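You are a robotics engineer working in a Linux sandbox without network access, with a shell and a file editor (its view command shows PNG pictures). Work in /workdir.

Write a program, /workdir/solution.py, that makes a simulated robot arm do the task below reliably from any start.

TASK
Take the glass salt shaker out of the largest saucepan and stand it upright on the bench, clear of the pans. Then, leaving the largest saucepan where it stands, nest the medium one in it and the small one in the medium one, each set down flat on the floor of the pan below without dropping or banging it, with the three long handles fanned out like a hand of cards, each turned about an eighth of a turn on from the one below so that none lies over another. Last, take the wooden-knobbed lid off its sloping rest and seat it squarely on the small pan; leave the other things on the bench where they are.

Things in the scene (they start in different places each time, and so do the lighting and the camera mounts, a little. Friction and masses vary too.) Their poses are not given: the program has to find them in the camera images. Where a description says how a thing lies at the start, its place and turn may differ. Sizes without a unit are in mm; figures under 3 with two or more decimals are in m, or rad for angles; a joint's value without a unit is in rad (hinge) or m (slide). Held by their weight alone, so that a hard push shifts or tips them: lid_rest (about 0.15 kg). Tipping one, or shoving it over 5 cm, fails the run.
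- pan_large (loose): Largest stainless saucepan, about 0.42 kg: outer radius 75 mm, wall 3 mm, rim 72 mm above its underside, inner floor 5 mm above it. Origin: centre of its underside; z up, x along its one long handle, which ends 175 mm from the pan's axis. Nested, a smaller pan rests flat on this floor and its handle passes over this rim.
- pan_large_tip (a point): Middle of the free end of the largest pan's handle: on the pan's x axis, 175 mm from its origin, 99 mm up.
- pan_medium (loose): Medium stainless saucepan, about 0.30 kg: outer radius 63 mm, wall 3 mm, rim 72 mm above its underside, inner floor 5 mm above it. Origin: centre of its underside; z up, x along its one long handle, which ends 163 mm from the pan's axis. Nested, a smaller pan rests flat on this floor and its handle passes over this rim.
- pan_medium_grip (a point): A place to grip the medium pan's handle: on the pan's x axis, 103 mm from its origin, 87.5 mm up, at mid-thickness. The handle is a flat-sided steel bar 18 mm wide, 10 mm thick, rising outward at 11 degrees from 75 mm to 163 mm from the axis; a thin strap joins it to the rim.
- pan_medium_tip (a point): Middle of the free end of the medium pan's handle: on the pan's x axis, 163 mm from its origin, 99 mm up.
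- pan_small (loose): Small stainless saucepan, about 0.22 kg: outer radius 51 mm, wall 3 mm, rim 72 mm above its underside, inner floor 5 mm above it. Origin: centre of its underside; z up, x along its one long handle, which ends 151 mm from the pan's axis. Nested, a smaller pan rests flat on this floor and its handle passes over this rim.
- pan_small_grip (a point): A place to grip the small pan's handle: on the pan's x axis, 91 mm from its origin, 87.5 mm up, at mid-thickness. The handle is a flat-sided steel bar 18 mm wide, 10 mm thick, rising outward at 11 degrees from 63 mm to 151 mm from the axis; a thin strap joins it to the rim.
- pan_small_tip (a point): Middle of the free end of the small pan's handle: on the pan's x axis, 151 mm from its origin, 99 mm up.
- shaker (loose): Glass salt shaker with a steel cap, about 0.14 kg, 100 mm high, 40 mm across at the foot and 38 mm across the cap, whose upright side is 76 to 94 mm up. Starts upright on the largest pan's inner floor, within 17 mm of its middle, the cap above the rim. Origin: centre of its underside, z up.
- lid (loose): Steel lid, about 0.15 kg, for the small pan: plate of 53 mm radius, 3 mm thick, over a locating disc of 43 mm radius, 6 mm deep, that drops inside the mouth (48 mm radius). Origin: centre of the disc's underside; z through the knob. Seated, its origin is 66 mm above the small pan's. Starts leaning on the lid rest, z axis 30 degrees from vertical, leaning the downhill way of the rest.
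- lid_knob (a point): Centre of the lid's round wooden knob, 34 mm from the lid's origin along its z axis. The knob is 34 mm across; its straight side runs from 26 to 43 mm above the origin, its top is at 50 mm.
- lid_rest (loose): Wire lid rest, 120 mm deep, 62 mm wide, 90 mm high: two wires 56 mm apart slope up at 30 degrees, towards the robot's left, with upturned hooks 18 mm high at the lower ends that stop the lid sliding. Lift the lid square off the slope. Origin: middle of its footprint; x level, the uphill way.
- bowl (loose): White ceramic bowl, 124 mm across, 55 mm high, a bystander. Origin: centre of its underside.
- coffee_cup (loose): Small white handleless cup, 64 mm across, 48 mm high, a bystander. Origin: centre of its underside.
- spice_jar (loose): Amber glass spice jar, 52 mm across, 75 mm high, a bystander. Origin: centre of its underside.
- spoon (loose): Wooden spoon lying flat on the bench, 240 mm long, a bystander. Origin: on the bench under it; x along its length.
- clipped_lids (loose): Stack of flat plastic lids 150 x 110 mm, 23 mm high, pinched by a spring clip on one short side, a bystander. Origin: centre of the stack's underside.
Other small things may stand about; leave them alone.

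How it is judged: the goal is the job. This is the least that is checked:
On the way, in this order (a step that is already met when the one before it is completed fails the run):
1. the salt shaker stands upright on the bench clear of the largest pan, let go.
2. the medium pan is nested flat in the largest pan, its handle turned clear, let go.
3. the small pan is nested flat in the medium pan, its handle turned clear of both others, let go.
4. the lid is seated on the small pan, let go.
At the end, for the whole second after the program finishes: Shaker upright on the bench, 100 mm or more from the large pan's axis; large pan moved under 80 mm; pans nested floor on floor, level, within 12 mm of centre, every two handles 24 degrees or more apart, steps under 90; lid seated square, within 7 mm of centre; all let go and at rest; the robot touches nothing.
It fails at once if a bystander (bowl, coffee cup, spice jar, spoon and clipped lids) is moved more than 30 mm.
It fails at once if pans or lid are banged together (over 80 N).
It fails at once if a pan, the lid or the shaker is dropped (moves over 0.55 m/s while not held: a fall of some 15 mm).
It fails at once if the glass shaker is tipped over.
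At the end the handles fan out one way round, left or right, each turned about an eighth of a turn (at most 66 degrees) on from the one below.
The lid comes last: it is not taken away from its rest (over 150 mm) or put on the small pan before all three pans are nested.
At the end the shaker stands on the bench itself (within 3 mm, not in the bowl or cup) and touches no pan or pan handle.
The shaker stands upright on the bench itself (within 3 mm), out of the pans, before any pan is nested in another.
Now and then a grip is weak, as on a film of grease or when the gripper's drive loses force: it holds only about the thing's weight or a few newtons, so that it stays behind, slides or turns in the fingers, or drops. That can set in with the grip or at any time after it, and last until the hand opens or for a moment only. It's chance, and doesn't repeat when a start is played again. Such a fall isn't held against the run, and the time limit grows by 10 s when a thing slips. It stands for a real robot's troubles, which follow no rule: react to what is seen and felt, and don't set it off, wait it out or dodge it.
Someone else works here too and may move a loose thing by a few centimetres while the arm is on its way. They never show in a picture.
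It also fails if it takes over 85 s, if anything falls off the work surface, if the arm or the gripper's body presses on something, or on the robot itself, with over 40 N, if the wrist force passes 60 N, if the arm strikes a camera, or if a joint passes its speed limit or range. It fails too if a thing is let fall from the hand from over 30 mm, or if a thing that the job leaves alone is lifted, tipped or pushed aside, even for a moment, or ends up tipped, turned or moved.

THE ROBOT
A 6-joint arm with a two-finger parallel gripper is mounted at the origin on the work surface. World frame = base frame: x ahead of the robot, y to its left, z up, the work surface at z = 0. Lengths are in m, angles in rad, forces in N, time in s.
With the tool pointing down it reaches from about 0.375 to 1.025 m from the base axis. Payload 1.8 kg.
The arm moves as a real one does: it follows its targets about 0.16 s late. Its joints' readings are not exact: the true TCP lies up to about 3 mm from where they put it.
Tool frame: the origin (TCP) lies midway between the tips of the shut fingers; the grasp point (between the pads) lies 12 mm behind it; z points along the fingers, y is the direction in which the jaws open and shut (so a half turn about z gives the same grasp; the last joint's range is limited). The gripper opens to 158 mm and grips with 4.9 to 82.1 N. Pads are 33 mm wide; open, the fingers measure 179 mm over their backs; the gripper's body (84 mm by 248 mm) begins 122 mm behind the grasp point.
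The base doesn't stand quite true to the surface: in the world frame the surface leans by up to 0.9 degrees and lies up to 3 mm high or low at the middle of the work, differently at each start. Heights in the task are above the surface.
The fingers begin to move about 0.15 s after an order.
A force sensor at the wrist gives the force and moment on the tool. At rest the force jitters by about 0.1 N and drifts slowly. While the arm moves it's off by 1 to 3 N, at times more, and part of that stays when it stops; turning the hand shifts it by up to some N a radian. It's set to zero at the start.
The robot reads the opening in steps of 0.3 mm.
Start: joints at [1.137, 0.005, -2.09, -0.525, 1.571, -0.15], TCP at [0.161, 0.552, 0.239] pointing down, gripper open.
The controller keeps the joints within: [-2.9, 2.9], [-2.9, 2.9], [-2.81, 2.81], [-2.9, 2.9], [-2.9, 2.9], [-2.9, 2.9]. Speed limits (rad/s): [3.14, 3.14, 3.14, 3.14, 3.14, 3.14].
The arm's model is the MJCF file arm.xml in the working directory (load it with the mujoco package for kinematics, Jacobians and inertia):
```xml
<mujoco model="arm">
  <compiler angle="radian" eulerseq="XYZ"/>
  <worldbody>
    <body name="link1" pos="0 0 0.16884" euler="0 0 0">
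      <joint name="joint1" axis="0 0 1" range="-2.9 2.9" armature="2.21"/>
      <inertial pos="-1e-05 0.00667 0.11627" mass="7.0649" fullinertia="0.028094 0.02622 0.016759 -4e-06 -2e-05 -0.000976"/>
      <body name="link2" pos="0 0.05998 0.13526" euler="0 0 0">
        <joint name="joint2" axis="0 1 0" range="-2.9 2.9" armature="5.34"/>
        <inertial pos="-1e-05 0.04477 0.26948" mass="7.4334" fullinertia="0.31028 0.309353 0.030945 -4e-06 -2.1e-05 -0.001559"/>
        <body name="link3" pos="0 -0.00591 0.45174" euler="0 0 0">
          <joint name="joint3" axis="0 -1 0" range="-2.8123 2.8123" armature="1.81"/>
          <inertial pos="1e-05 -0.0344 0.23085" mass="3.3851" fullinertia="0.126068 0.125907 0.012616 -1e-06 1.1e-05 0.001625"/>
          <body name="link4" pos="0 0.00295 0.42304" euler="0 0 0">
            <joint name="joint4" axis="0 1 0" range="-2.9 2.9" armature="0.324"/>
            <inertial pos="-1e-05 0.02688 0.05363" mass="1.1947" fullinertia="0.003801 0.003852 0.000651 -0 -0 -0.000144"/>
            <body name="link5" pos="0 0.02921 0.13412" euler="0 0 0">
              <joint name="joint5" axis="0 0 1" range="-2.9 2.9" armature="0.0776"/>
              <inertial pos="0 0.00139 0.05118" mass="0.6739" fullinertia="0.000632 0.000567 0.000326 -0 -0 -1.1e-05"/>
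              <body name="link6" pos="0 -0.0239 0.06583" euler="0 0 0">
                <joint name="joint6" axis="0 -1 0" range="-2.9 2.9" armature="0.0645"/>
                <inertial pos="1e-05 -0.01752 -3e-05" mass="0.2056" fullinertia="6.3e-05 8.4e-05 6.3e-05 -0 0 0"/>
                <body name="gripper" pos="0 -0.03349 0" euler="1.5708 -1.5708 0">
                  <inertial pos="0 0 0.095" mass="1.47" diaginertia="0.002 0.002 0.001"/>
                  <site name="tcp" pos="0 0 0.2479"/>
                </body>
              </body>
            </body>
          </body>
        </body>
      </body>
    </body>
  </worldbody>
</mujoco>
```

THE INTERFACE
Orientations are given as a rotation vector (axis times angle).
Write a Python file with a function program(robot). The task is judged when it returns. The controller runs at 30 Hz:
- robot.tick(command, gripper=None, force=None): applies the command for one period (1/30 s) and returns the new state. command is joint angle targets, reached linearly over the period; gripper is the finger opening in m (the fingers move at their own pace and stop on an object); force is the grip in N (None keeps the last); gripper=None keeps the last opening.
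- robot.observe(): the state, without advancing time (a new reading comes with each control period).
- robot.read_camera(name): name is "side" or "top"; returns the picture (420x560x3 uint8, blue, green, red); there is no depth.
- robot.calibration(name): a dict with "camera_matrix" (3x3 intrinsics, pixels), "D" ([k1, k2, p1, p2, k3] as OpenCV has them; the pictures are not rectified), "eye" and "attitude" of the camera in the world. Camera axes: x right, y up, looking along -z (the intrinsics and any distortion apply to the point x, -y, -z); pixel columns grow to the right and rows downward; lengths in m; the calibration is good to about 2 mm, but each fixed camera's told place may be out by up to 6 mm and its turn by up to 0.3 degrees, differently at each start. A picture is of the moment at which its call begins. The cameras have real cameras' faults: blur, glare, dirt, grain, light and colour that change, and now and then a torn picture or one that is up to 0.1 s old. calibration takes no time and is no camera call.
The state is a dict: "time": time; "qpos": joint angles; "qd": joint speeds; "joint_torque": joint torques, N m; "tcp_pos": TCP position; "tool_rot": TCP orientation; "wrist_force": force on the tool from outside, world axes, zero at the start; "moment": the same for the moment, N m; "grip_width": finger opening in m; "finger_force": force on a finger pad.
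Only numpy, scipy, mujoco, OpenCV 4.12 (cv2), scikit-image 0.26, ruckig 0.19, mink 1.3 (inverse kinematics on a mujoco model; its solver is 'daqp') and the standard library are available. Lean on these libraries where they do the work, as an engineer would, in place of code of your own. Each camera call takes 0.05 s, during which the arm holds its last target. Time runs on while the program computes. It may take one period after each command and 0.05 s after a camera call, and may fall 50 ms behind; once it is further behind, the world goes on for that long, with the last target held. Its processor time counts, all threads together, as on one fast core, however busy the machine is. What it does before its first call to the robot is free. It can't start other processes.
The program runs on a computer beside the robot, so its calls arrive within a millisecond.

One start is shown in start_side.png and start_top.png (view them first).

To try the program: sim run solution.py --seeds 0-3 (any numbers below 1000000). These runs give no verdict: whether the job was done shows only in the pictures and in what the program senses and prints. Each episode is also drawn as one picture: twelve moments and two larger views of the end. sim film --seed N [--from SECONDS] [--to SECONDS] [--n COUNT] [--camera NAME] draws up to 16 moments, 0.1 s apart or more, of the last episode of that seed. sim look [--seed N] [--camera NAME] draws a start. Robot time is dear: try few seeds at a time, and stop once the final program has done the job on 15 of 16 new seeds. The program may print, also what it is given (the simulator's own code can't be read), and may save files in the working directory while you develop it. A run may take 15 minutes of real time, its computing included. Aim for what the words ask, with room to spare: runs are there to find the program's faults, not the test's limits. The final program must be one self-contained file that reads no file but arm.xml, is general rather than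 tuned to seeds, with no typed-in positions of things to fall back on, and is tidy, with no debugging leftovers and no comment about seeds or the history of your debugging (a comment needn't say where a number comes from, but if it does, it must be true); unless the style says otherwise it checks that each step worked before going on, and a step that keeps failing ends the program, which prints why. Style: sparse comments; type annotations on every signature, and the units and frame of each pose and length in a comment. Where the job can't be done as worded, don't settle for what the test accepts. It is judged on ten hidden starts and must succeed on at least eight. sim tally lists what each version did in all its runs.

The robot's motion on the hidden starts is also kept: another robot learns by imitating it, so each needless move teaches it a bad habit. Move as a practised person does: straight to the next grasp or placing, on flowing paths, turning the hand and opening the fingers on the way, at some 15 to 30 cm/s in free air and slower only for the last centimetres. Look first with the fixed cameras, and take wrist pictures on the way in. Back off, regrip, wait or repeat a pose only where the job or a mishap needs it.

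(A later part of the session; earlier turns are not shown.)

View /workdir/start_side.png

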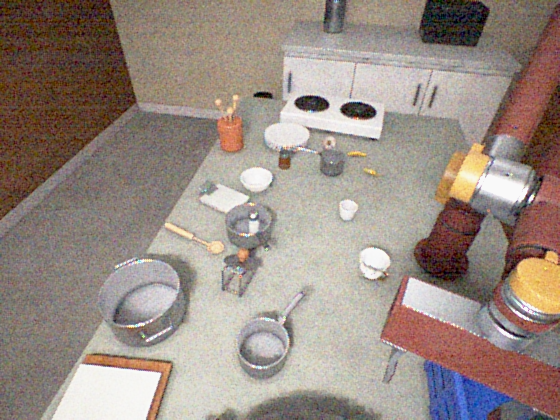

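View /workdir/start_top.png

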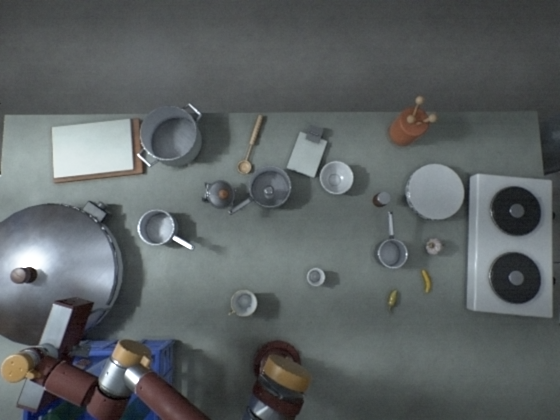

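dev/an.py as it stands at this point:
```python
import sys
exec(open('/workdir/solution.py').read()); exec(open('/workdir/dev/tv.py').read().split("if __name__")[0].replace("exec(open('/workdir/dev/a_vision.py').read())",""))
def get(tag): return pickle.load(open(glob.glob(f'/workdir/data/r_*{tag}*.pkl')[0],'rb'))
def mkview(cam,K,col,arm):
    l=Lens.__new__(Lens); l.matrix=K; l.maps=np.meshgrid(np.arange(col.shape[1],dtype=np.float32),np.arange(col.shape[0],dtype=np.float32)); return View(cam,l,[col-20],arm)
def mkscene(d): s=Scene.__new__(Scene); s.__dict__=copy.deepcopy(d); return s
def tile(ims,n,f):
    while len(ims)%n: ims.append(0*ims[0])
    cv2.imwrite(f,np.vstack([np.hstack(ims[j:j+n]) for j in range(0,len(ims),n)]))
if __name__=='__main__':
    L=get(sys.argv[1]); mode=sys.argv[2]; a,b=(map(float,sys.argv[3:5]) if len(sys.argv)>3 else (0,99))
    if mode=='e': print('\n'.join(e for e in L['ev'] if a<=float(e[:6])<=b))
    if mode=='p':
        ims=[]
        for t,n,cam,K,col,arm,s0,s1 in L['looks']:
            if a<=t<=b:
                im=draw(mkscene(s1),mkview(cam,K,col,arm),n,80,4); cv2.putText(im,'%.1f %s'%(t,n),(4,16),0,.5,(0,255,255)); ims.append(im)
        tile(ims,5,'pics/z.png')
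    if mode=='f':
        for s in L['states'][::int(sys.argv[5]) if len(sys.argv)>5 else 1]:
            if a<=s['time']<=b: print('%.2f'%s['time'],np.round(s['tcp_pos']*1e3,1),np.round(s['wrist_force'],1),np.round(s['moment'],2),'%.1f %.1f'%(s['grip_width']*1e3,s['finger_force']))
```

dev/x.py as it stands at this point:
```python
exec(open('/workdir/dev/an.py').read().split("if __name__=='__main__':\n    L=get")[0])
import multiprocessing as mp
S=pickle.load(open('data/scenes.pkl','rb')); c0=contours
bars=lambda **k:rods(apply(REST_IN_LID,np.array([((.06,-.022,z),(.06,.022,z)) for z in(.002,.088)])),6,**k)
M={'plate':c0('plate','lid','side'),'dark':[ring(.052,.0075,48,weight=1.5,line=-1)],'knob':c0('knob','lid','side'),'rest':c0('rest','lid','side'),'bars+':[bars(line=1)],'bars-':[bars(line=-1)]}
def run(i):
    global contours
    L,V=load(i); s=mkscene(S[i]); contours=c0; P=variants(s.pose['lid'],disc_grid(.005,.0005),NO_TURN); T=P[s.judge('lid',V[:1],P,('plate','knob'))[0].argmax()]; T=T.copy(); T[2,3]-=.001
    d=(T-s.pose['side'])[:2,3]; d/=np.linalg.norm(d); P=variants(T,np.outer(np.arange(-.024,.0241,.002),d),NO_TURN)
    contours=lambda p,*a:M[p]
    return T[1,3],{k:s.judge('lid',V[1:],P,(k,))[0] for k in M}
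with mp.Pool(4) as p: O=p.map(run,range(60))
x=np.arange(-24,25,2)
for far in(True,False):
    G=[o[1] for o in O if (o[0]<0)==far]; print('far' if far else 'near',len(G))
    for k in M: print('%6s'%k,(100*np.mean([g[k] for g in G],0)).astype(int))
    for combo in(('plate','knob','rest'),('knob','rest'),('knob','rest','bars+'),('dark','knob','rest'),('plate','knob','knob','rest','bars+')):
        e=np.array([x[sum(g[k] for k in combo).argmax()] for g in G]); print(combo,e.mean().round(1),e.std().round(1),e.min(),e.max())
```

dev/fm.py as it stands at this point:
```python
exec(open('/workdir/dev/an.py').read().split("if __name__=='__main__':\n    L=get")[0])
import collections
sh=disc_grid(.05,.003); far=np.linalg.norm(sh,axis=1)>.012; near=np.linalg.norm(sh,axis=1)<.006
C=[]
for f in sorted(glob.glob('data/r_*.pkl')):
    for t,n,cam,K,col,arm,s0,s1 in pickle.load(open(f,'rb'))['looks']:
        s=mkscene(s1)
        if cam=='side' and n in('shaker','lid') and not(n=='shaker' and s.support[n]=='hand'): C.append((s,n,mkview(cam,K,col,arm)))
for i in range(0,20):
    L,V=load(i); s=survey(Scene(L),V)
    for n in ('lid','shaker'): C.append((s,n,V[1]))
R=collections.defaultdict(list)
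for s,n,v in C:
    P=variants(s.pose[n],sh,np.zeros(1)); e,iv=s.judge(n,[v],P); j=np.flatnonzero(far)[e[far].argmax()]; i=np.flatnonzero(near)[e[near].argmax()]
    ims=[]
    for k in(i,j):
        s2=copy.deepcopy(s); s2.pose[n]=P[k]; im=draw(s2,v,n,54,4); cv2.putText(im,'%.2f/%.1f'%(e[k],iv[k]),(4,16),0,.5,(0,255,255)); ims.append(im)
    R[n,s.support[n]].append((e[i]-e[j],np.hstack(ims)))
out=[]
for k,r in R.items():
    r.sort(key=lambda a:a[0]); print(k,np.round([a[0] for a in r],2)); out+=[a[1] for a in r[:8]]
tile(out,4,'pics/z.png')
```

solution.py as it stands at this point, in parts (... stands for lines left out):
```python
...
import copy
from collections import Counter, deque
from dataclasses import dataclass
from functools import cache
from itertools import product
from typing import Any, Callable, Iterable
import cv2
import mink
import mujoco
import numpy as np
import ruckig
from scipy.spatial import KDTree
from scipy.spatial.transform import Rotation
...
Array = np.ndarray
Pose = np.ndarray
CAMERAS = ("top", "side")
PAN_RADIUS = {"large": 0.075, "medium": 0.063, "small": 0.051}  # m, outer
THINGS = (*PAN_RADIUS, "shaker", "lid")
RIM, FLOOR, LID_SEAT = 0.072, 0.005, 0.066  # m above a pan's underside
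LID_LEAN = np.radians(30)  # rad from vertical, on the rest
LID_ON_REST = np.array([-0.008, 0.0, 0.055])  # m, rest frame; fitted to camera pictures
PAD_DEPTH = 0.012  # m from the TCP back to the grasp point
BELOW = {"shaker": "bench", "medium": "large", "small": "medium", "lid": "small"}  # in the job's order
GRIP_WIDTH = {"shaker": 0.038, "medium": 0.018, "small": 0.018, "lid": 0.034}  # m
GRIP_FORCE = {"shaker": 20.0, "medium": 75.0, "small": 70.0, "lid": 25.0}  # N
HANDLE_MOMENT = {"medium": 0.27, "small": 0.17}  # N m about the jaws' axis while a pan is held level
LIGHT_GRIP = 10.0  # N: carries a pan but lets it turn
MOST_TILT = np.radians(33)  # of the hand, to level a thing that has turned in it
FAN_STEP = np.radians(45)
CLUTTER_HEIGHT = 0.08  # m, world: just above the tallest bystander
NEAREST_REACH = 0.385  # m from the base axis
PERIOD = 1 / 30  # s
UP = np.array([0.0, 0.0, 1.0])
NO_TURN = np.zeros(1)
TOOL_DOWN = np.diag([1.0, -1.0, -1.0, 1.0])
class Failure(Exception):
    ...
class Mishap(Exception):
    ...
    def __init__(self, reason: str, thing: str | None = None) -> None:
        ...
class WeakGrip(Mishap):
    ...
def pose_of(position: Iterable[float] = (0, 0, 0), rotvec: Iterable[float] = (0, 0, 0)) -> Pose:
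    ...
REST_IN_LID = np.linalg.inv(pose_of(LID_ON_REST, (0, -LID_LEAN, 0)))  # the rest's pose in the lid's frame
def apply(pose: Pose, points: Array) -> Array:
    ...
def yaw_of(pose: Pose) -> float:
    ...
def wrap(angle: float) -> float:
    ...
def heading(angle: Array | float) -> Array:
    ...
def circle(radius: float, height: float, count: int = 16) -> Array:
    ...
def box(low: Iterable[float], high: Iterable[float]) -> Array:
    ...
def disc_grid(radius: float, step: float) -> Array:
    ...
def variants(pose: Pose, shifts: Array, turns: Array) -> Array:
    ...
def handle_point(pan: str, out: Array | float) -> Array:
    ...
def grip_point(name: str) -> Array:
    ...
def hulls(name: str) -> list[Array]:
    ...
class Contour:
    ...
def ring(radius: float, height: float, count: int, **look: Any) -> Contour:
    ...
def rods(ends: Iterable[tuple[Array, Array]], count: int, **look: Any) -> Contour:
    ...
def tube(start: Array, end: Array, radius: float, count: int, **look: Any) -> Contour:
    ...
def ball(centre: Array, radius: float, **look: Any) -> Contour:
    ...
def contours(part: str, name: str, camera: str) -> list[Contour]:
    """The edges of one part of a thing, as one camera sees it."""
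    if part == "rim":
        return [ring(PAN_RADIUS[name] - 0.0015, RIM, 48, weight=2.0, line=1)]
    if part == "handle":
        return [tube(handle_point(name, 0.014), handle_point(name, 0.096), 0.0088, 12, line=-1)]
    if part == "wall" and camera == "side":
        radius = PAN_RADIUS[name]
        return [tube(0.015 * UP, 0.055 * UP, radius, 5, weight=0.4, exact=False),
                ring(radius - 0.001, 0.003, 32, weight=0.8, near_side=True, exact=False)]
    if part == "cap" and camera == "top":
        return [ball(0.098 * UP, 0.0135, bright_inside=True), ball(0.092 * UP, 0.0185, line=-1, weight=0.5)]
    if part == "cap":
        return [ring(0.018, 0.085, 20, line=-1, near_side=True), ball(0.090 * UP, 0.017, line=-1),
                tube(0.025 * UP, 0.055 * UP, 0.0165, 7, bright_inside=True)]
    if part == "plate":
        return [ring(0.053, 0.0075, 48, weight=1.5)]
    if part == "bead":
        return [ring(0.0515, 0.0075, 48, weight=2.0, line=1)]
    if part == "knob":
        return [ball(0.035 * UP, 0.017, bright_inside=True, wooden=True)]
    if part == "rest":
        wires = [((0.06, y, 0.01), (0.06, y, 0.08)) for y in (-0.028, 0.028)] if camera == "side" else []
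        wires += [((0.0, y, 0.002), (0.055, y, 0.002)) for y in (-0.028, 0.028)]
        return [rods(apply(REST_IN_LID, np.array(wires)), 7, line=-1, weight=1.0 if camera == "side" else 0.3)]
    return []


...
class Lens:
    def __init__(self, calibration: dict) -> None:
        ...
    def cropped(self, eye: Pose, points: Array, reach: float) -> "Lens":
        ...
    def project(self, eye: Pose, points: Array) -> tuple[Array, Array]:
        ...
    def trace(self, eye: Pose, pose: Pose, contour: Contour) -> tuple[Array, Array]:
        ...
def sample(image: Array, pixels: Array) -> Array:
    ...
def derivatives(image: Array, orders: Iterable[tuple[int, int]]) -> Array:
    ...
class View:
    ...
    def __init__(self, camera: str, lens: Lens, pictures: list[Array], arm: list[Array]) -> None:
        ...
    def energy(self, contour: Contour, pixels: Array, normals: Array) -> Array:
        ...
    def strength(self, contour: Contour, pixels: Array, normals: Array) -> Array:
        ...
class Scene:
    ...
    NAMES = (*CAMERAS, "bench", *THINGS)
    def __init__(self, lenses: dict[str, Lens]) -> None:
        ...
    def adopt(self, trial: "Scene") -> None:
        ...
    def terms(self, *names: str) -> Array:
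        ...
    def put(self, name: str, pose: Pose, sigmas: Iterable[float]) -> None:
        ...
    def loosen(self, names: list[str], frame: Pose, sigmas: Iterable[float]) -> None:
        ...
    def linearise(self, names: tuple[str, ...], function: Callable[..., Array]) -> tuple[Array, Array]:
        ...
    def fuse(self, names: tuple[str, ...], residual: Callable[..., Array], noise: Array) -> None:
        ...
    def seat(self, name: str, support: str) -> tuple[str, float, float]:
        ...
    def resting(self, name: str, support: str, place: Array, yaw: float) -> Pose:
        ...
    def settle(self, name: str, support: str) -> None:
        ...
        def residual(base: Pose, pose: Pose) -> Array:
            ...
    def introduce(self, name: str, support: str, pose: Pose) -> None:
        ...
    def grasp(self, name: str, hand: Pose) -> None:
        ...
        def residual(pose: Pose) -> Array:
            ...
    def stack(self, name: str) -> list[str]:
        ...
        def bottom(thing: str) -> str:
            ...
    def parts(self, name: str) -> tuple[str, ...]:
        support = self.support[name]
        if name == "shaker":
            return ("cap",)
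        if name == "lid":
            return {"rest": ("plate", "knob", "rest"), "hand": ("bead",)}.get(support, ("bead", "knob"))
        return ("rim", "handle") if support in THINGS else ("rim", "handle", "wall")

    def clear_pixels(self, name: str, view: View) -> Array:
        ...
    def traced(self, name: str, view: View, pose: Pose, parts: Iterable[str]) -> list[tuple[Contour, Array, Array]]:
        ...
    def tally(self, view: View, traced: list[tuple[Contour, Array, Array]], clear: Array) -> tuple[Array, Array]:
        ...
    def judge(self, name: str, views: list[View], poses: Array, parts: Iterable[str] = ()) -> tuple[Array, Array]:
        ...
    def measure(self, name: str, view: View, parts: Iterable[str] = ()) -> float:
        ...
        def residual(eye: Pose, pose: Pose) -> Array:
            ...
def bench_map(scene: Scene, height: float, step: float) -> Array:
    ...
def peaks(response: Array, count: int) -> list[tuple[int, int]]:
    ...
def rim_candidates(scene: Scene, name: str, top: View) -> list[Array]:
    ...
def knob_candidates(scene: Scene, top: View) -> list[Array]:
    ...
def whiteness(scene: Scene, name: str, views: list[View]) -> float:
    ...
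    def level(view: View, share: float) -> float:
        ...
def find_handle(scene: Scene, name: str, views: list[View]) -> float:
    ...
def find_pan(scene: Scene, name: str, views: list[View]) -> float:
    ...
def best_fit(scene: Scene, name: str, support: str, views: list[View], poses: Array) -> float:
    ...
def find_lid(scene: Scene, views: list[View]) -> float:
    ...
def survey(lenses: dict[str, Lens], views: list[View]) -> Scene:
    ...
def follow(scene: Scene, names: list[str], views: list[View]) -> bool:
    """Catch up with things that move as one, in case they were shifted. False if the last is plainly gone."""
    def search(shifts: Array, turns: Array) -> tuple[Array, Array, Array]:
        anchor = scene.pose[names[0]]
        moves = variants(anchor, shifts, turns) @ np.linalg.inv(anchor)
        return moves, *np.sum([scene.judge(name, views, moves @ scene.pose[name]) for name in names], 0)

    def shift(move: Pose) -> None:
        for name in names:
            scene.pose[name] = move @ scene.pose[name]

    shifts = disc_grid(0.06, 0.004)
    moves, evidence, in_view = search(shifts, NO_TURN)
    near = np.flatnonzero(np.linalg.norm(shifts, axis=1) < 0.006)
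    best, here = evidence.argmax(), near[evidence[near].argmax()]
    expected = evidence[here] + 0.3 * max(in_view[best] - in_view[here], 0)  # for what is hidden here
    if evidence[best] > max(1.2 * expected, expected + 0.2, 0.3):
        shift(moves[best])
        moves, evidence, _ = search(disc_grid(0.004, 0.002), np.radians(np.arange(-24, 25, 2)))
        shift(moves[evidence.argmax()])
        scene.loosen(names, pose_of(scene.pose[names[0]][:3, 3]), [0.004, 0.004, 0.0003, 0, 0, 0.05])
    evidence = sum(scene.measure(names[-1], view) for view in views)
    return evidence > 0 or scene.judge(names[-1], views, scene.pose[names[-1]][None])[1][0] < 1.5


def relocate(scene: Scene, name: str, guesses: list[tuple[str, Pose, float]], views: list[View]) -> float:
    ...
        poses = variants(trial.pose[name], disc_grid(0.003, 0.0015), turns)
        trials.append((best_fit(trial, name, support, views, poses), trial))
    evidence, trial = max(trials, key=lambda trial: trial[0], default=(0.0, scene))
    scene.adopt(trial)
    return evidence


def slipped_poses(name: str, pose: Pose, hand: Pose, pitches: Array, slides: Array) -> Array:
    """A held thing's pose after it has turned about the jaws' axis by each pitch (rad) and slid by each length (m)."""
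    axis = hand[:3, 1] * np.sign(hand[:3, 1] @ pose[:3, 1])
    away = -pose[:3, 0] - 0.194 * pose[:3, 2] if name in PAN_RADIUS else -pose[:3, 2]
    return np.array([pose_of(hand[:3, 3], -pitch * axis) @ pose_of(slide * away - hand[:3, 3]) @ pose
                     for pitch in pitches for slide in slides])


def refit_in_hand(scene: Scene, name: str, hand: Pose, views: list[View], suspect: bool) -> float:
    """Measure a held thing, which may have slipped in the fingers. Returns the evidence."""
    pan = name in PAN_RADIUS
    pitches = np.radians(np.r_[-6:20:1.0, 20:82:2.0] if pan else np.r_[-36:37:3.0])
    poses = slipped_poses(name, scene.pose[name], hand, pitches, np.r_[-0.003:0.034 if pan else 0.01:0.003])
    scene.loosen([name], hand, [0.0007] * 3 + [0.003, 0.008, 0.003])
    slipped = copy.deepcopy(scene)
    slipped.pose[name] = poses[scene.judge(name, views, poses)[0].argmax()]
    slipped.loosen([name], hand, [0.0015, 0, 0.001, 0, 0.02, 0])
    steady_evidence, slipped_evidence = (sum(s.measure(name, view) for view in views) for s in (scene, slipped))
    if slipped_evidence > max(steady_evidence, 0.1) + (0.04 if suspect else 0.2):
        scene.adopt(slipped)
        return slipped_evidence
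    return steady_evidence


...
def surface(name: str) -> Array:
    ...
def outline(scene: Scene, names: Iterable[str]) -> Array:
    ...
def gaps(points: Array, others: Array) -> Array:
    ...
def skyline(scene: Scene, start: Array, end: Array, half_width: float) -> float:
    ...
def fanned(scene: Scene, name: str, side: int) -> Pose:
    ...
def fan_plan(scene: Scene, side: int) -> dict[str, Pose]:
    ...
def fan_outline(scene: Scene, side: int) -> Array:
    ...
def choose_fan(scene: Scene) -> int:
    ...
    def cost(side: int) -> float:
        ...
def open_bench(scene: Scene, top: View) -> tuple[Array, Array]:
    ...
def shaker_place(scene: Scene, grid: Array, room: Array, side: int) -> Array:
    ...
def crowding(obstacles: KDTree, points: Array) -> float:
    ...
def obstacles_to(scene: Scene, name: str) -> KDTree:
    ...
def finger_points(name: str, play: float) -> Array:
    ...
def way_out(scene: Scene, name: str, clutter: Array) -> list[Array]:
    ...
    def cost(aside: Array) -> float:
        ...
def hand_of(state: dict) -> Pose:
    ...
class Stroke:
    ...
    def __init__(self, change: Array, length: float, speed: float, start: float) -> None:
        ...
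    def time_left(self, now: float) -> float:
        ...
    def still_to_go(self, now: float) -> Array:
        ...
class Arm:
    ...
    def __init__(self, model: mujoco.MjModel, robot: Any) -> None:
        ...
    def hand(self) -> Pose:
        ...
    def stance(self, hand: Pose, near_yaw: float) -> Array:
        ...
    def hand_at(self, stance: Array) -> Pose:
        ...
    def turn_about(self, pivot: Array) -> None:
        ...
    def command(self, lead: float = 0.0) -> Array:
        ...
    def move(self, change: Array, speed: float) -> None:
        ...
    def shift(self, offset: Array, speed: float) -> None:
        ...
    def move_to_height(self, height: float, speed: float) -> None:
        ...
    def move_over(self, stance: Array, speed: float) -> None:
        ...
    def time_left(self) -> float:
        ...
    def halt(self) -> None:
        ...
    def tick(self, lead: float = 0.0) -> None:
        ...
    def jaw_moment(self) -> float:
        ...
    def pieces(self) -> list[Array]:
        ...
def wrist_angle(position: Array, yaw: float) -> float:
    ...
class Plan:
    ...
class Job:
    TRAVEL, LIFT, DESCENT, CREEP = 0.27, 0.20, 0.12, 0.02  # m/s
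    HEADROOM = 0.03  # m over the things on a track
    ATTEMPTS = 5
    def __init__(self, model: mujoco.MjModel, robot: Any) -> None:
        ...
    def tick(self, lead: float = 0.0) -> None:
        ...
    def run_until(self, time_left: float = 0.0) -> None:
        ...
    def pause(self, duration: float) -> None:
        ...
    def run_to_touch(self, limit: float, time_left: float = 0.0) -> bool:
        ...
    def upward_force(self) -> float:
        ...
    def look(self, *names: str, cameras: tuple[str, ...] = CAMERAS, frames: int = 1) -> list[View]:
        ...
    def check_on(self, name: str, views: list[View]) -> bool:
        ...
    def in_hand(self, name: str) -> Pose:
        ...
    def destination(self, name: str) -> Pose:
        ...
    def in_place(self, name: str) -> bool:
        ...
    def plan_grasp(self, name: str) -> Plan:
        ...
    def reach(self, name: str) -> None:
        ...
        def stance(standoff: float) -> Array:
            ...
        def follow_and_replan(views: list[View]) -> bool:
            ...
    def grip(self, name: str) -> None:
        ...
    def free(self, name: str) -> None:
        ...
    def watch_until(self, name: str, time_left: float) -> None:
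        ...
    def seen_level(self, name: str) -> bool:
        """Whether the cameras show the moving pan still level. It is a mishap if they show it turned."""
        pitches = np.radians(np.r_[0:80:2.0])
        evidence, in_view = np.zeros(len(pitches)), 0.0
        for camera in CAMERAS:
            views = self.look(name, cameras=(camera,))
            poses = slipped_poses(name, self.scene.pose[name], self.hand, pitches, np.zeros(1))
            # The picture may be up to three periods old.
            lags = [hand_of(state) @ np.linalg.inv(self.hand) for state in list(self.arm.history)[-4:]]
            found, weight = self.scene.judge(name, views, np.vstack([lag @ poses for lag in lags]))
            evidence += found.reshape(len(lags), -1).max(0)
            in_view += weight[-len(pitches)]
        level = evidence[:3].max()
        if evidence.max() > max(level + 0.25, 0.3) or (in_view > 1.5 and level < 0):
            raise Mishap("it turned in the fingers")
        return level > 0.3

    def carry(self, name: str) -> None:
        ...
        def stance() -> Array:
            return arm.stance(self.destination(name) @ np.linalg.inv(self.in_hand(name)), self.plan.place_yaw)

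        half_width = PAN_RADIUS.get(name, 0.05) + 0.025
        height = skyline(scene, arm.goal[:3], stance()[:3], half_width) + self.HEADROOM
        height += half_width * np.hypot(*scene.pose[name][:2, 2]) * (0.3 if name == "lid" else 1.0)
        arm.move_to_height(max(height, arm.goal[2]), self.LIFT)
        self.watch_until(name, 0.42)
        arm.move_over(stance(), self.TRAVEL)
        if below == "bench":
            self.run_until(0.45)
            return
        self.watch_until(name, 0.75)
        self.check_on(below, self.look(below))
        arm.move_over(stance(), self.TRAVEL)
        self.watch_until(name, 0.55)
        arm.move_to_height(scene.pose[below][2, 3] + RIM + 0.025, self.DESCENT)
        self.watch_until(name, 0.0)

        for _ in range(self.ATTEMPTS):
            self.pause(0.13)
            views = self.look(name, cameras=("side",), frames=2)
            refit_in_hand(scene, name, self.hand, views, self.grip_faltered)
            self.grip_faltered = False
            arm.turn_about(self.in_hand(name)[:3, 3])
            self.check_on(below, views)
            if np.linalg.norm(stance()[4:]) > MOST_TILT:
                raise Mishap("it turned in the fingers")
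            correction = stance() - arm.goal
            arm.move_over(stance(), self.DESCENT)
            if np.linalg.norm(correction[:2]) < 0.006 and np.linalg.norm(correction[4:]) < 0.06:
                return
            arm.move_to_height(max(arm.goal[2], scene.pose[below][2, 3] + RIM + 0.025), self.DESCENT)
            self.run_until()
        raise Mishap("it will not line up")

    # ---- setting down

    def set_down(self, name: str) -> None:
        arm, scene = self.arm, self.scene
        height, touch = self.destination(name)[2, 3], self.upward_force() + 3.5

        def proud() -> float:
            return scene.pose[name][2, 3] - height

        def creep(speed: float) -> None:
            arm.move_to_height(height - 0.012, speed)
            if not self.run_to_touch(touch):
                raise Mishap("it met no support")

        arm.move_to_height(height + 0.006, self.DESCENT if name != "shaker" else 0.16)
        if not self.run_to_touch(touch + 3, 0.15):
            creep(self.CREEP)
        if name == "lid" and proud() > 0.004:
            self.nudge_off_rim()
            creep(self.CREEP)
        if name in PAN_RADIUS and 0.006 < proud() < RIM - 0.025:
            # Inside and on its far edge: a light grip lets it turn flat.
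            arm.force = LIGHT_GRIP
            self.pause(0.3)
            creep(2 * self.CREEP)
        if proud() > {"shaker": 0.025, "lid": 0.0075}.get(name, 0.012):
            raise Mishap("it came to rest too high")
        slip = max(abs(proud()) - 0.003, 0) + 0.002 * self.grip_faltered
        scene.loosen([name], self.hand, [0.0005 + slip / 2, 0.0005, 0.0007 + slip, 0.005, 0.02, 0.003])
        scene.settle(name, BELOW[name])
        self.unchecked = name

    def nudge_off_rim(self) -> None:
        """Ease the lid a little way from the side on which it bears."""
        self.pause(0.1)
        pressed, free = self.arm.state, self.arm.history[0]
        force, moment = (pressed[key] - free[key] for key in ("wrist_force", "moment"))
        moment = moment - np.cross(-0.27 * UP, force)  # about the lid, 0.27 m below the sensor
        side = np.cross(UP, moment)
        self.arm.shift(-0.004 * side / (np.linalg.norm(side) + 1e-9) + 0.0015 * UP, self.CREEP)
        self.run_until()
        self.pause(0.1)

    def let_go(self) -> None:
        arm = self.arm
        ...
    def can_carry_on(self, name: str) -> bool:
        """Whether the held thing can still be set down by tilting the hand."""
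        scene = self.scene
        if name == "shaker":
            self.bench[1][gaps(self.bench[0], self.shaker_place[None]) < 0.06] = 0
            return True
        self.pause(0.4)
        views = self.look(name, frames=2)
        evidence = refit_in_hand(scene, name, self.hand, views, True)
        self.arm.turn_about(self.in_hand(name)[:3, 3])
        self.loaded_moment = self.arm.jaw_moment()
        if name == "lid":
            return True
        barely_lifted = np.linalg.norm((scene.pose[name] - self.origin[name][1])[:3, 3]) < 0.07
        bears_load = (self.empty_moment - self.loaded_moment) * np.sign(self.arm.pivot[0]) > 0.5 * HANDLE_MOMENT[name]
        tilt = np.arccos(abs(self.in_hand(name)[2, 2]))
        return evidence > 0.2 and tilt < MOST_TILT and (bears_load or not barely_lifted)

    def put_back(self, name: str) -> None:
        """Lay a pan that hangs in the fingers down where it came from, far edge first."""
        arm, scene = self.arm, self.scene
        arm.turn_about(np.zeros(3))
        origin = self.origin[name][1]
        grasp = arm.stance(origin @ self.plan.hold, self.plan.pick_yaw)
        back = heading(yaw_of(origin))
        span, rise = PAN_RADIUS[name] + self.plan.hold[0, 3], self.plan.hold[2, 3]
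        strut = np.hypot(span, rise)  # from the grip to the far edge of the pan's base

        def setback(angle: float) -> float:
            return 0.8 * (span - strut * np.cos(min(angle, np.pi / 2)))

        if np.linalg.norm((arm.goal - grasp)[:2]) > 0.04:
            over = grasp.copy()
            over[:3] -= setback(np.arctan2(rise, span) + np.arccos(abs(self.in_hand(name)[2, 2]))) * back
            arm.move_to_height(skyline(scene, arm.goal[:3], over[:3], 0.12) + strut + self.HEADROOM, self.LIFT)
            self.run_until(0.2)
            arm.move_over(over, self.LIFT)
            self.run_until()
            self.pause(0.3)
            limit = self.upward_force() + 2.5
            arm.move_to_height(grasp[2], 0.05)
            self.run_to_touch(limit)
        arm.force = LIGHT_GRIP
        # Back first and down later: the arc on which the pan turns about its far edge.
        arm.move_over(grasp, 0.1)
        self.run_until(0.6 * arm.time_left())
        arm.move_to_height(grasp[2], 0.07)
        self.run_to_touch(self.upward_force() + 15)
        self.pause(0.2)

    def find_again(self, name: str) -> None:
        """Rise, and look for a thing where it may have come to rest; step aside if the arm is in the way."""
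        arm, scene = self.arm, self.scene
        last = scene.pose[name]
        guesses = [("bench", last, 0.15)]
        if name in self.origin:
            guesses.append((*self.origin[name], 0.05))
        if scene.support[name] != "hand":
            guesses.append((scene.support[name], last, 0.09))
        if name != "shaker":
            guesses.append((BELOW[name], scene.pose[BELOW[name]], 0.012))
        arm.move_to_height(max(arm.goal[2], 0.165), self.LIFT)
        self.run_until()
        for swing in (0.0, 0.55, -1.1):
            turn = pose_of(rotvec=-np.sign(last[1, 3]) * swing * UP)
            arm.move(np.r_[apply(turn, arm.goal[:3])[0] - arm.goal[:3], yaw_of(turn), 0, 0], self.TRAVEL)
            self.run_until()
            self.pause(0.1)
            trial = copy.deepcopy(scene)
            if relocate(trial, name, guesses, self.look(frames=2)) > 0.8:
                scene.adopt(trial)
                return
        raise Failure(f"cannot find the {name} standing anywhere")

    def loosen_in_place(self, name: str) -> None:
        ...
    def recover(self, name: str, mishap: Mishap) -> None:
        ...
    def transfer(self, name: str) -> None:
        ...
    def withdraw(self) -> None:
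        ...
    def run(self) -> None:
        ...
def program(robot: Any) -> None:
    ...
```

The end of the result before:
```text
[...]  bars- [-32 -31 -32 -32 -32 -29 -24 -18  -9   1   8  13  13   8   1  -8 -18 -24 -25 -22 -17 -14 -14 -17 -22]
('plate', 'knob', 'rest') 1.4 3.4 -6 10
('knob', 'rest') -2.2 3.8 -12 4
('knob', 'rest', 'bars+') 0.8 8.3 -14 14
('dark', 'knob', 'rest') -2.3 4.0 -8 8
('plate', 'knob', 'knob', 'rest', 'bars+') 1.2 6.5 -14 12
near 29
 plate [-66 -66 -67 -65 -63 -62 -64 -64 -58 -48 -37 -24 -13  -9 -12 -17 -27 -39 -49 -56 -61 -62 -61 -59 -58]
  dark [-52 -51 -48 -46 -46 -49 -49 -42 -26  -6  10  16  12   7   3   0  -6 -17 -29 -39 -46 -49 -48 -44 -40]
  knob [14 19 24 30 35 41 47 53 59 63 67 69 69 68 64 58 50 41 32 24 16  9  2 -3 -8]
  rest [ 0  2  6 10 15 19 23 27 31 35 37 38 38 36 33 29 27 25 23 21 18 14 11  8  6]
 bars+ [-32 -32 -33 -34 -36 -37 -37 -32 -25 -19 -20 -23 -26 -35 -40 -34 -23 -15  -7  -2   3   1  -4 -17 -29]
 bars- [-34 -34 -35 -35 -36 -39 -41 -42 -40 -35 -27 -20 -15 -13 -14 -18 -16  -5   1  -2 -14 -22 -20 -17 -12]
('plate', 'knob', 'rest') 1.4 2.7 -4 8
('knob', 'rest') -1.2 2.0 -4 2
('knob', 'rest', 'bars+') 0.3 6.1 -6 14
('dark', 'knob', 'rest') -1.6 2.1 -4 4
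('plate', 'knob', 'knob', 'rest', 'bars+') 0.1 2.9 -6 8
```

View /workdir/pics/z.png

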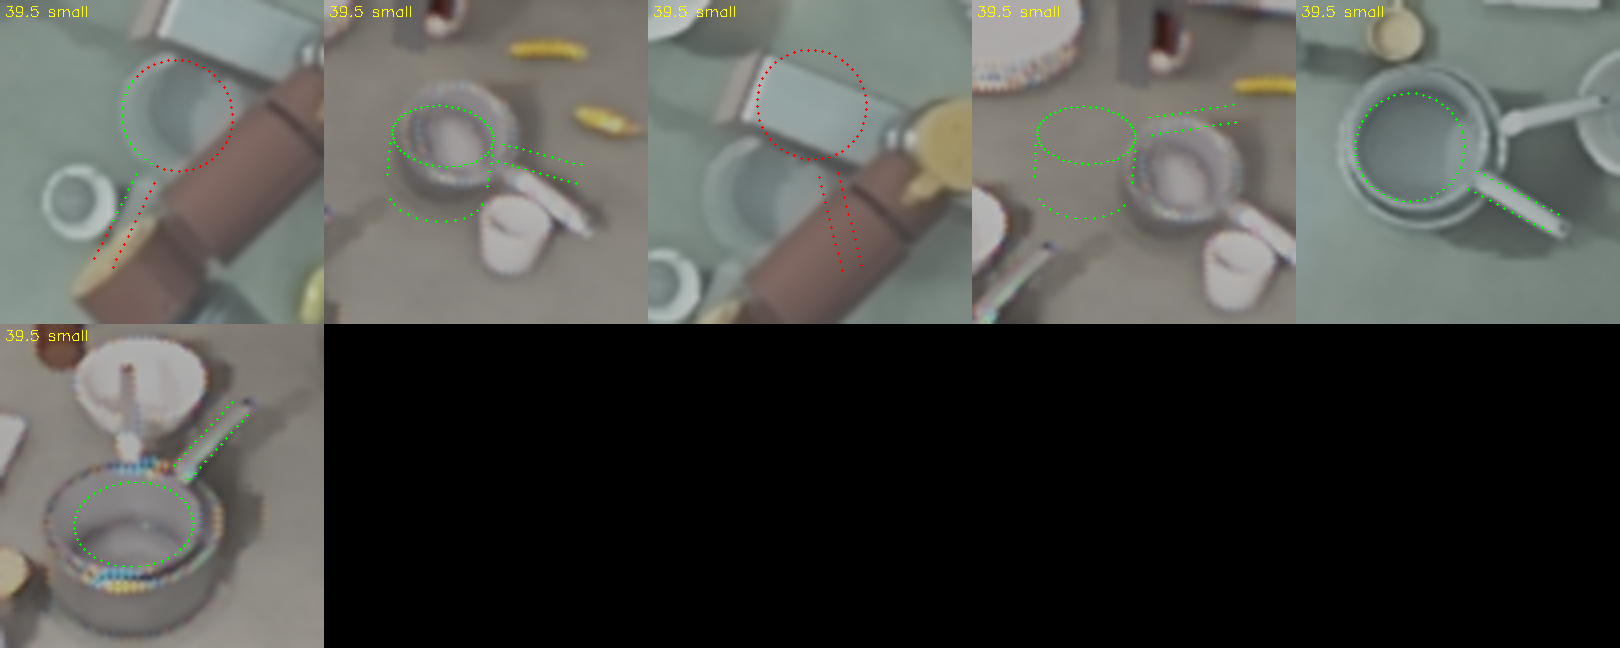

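```bash
cd /workdir; python - <<'E'
def rep(a,b):
    global s
    assert s.count(a)==1,a
    s=s.replace(a,b)
s=open('dev/a_vision.py').read()
rep('''    if part == "plate":
        return [ring(0.053, 0.0075, 48, weight=1.5)]
''','''    if part == "plate" and camera == "top":
        return [ring(0.053, 0.0075, 48, weight=1.5)]
    if part == "plate":
        return [ring(0.052, 0.0075, 32, line=-1, exact=False), ring(0.053, 0.0075, 32, weight=0.5, exact=False)]
''')
rep('''            return {"rest": ("plate", "knob", "rest"), "hand": ("bead",)}.get(support, ("bead", "knob"))''','''            return ("plate", "knob", "rest") if support == "rest" else ("bead", "knob")''')
rep('''    if evidence[best] > max(1.2 * expected, expected + 0.2, 0.3):''','''    least_shift = 0.009 if names[-1] in PAN_RADIUS else 0.013
    if np.linalg.norm(shifts[best]) > least_shift and evidence[best] > max(1.2 * expected, expected + 0.2, 0.3):''')
a=s.index("def slipped_poses"); b=s.index("    scene.loosen([name], hand, [0.0007] * 3")
s=s[:a]+'''def slipped_poses(pose: Pose, hand: Pose, pitches: Array, slides: Array) -> Array:
    """A held thing's pose after each turn (rad) about the jaws' axis, pan downwards, and each world slide (m)."""
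    axis = hand[:3, 1] * np.copysign(1, hand[:3, 1] @ pose[:3, 1])
    turns = np.array([pose_of(hand[:3, 3], -pitch * axis) for pitch in pitches])
    return (turns[:, None] @ np.array([pose_of(slide - hand[:3, 3]) @ pose for slide in slides])).reshape(-1, 4, 4)


def refit_in_hand(scene: Scene, name: str, hand: Pose, views: list[View], suspect: bool) -> float:
    """Measure a held thing, which may have slipped in the fingers. Returns the evidence."""
    pose = scene.pose[name]
    if name in PAN_RADIUS:
        pitches = np.r_[-6:20:1.0, 20:82:2.0]
        slides = np.outer(np.r_[-0.009:0.034:0.003], -pose[:3, 0] - 0.194 * pose[:3, 2])
    else:
        pitches = np.r_[-36:37:4.0]
        slides = np.array([x * hand[:3, 0] - z * pose[:3, 2] for x in np.r_[-0.009:0.01:0.003] for z in (0, 0.004, 0.008)])
    poses = slipped_poses(pose, hand, np.radians(pitches), slides)
'''+s[b:]
open('dev/a_vision.py','w').write(s)
s=open('dev/c_job.py').read()
rep("slipped_poses(name, self.scene.pose[name], self.hand, pitches, np.zeros(1))","slipped_poses(self.scene.pose[name], self.hand, pitches, np.zeros((1, 3)))")
rep("self.DESCENT if name != \"shaker\" else 0.16)","{\"shaker\": 0.15, \"lid\": 0.06}.get(name, self.DESCENT))")
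rep('''        return evidence > 0.2 and tilt < MOST_TILT and (bears_load or not barely_lifted)''','''        firm = self.arm.state["finger_force"] > 0.65 * GRIP_FORCE[name]
        return firm and evidence > 0.2 and tilt < MOST_TILT and (bears_load or not barely_lifted)''')
rep('''            self.run_until()
            self.pause(0.3)
            limit = self.upward_force() + 2.5
            arm.move_to_height(grasp[2], 0.05)
            self.run_to_touch(limit)
''','''            self.run_until(0.2)
            arm.move_to_height(origin[2, 3] + strut + 0.02, self.DESCENT)
            self.run_until(0.2)
            arm.move_to_height(grasp[2], 0.04)
            self.run_to_touch(self.upward_force() + 3.5)
''')
rep('''        arm.move_over(grasp, 0.1)
        self.run_until(0.6 * arm.time_left())
        arm.move_to_height(grasp[2], 0.07)
        self.run_to_touch(self.upward_force() + 15)
        self.pause(0.2)
''','''        for _ in range(3):
            arm.move_over(grasp, 0.1)
            self.run_until(0.6 * arm.time_left())
            arm.move_to_height(grasp[2], 0.07)
            if not self.run_to_touch(10) or arm.goal[2] < grasp[2] + 0.012:
                break
            grasp[:3] += 0.025 * back
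        self.pause(0.2)
''')
rep('''        if name != "shaker":
            guesses''','''        if name != "shaker" and np.linalg.norm((last - scene.pose[BELOW[name]])[:2, 3]) < 0.09:
            guesses''')
rep('''            self.pause(0.1)
            trial = copy.deepcopy(scene)
            if relocate(trial, name, guesses, self.look(frames=2)) > 0.8:''','''            self.pause(0.3)
            trial = copy.deepcopy(scene)
            if relocate(trial, name, guesses, self.look(frames=2)) > (0.8 if name == "lid" else 1.3):''')
open('dev/c_job.py','w').write(s)
E
cat dev/a_vision.py dev/b_motion.py dev/c_job.py > solution.py
cat > dev/x.py <<'E'
exec(open('/workdir/dev/an.py').read().split("if __name__=='__main__':\n    L=get")[0])
m0=Scene.measure; rec=[]
def mm(s,n,v,p=()):
    e=m0(s,n,v,p); rec.append((e,s.pose[n].copy())); return e
Scene.measure=mm
for f in sorted(glob.glob('data/r_*.pkl')):
    if '4987746' in f: continue
    L=pickle.load(open(f,'rb')); last=-1
    for t,n,cam,K,col,arm,s0,s1 in L['looks']:
        s=mkscene(s0)
        if s.support[n]!='hand' or n=='shaker' or cam!='side' or t==last or s.pose[n][2,3]<.09: continue
        last=t; st=min(L['states'],key=lambda x:abs(x['time']-t)); a=s.pose[n].copy(); rec.clear()
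        refit_in_hand(s,n,hand_of(st),[mkview(cam,K,col,arm)],False)
        d=[np.linalg.solve(a,r[1]) for r in rec]
        if n=='lid' or rec[1][0]-rec[0][0]>.05: print(f[-8:-4],'%.1f'%t,n,'%.2f %.2f'%(rec[0][0],rec[1][0]),*[(np.round((r[1]-a)[:3,3]*1e3,1),round(np.degrees(x[0,2]),1)) for r,x in zip(rec,d)])
E
OPENBLAS_NUM_THREADS=1 python dev/x.py | sed 's/array//g;s/np.float64//g'
```

```text
4728 13.6 medium 0.91 0.98 (([ 3.7, -1.6,  0.3]), (-0.1)) (([ 6.5, -4. , -0.5]), (-0.8))
4728 29.3 lid 0.73 0.73 (([-0.5,  1.5, -0.2]), (0.2)) (([-0.7,  2.8, -0.3]), (0.3))
3917 30.8 lid 0.46 0.59 (([ 1.5, -2.6, -0.2]), (0.3)) (([  3.6, -13.8,  -2.4]), (8.1))
8223 31.5 lid 0.46 0.74 (([ 0.5,  0.5, -0.2]), (0.9)) (([  2.6, -13.7,  -1.2]), (19.2))
4707 36.1 lid 0.70 0.85 (([ 0.5, -0.6, -0.1]), (0.7)) (([ 0.4, -8.8, -7.7]), (3.8))
0399 38.6 lid 0.34 0.39 (([0.7, 0.3, 0.2]), (-0.0)) (([ 5.4, 12.5,  2.1]), (-10.3))
4779 13.8 medium 1.11 1.20 (([ 1.8,  1. , -1. ]), (-0.2)) (([ 3.2,  1.1, -2. ]), (-0.5))
4779 21.8 small 0.36 0.50 (([-2.6,  2. , -2.9]), (-1.1)) (([-7.3,  4.6, -3. ]), (-2.6))
4779 28.6 lid 0.56 0.46 (([ 0.5, -1.9,  0.4]), (0.9)) (([ 0.5, -0.6,  0.2]), (-3.5))
6654 29.7 lid 0.62 0.61 (([-0.8,  0.8, -0. ]), (0.2)) (([-0.7,  0.9, -0.3]), (3.1))
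5722 13.6 medium 0.77 0.82 (([ 0.6, -0.3,  0.4]), (-0.0)) (([ 0.5, -5. , -1.2]), (-1.3))
5722 30.1 lid 0.43 0.53 (([ 0.2,  1.4, -0.1]), (0.4)) (([ 0. ,  0.1, -0.2]), (4.9))
6375 29.2 lid 0.69 0.82 (([-0.5, -1.5, -0.1]), (1.0)) (([  0.2, -11.5,  -7.6]), (4.1))
6764 21.2 small 0.00 0.13 (([0., 0., 0.]), (0.0)) (([-19.1,  18.5, -41.5]), (-23.3))
6764 29.6 lid 0.43 0.44 (([0.6, 0.8, 0.2]), (0.2)) (([0.8, 2.2, 0.3]), (0.3))
8623 13.1 medium 0.77 1.91 (([ 1.9,  0.7, -4.3]), (-1.1)) (([ 14.4, -58.3, -42.6]), (-30.4))
8623 16.3 medium -0.89 -0.41 (([0., 0., 0.]), (0.0)) (([26.1, -6.5, -9.6]), (-2.0))
8623 40.3 small -0.84 0.13 (([0., 0., 0.]), (0.0)) (([-20.3,  40.1, -34.9]), (-26.1))
8623 42.2 small -0.22 -0.02 (([0., 0., 0.]), (0.0)) (([-13.6,  23.4, -37.3]), (-21.5))
8623 50.3 lid 0.29 0.48 (([-0.2,  0.8, -0.3]), (-0.3)) (([  0.9, -11.3,  -6.6]), (20.0))
8623 53.3 lid 0.24 0.52 (([ 0.7, -1. ,  0.2]), (1.3)) (([  1.5, -23.5,   4.8]), (35.6))
```

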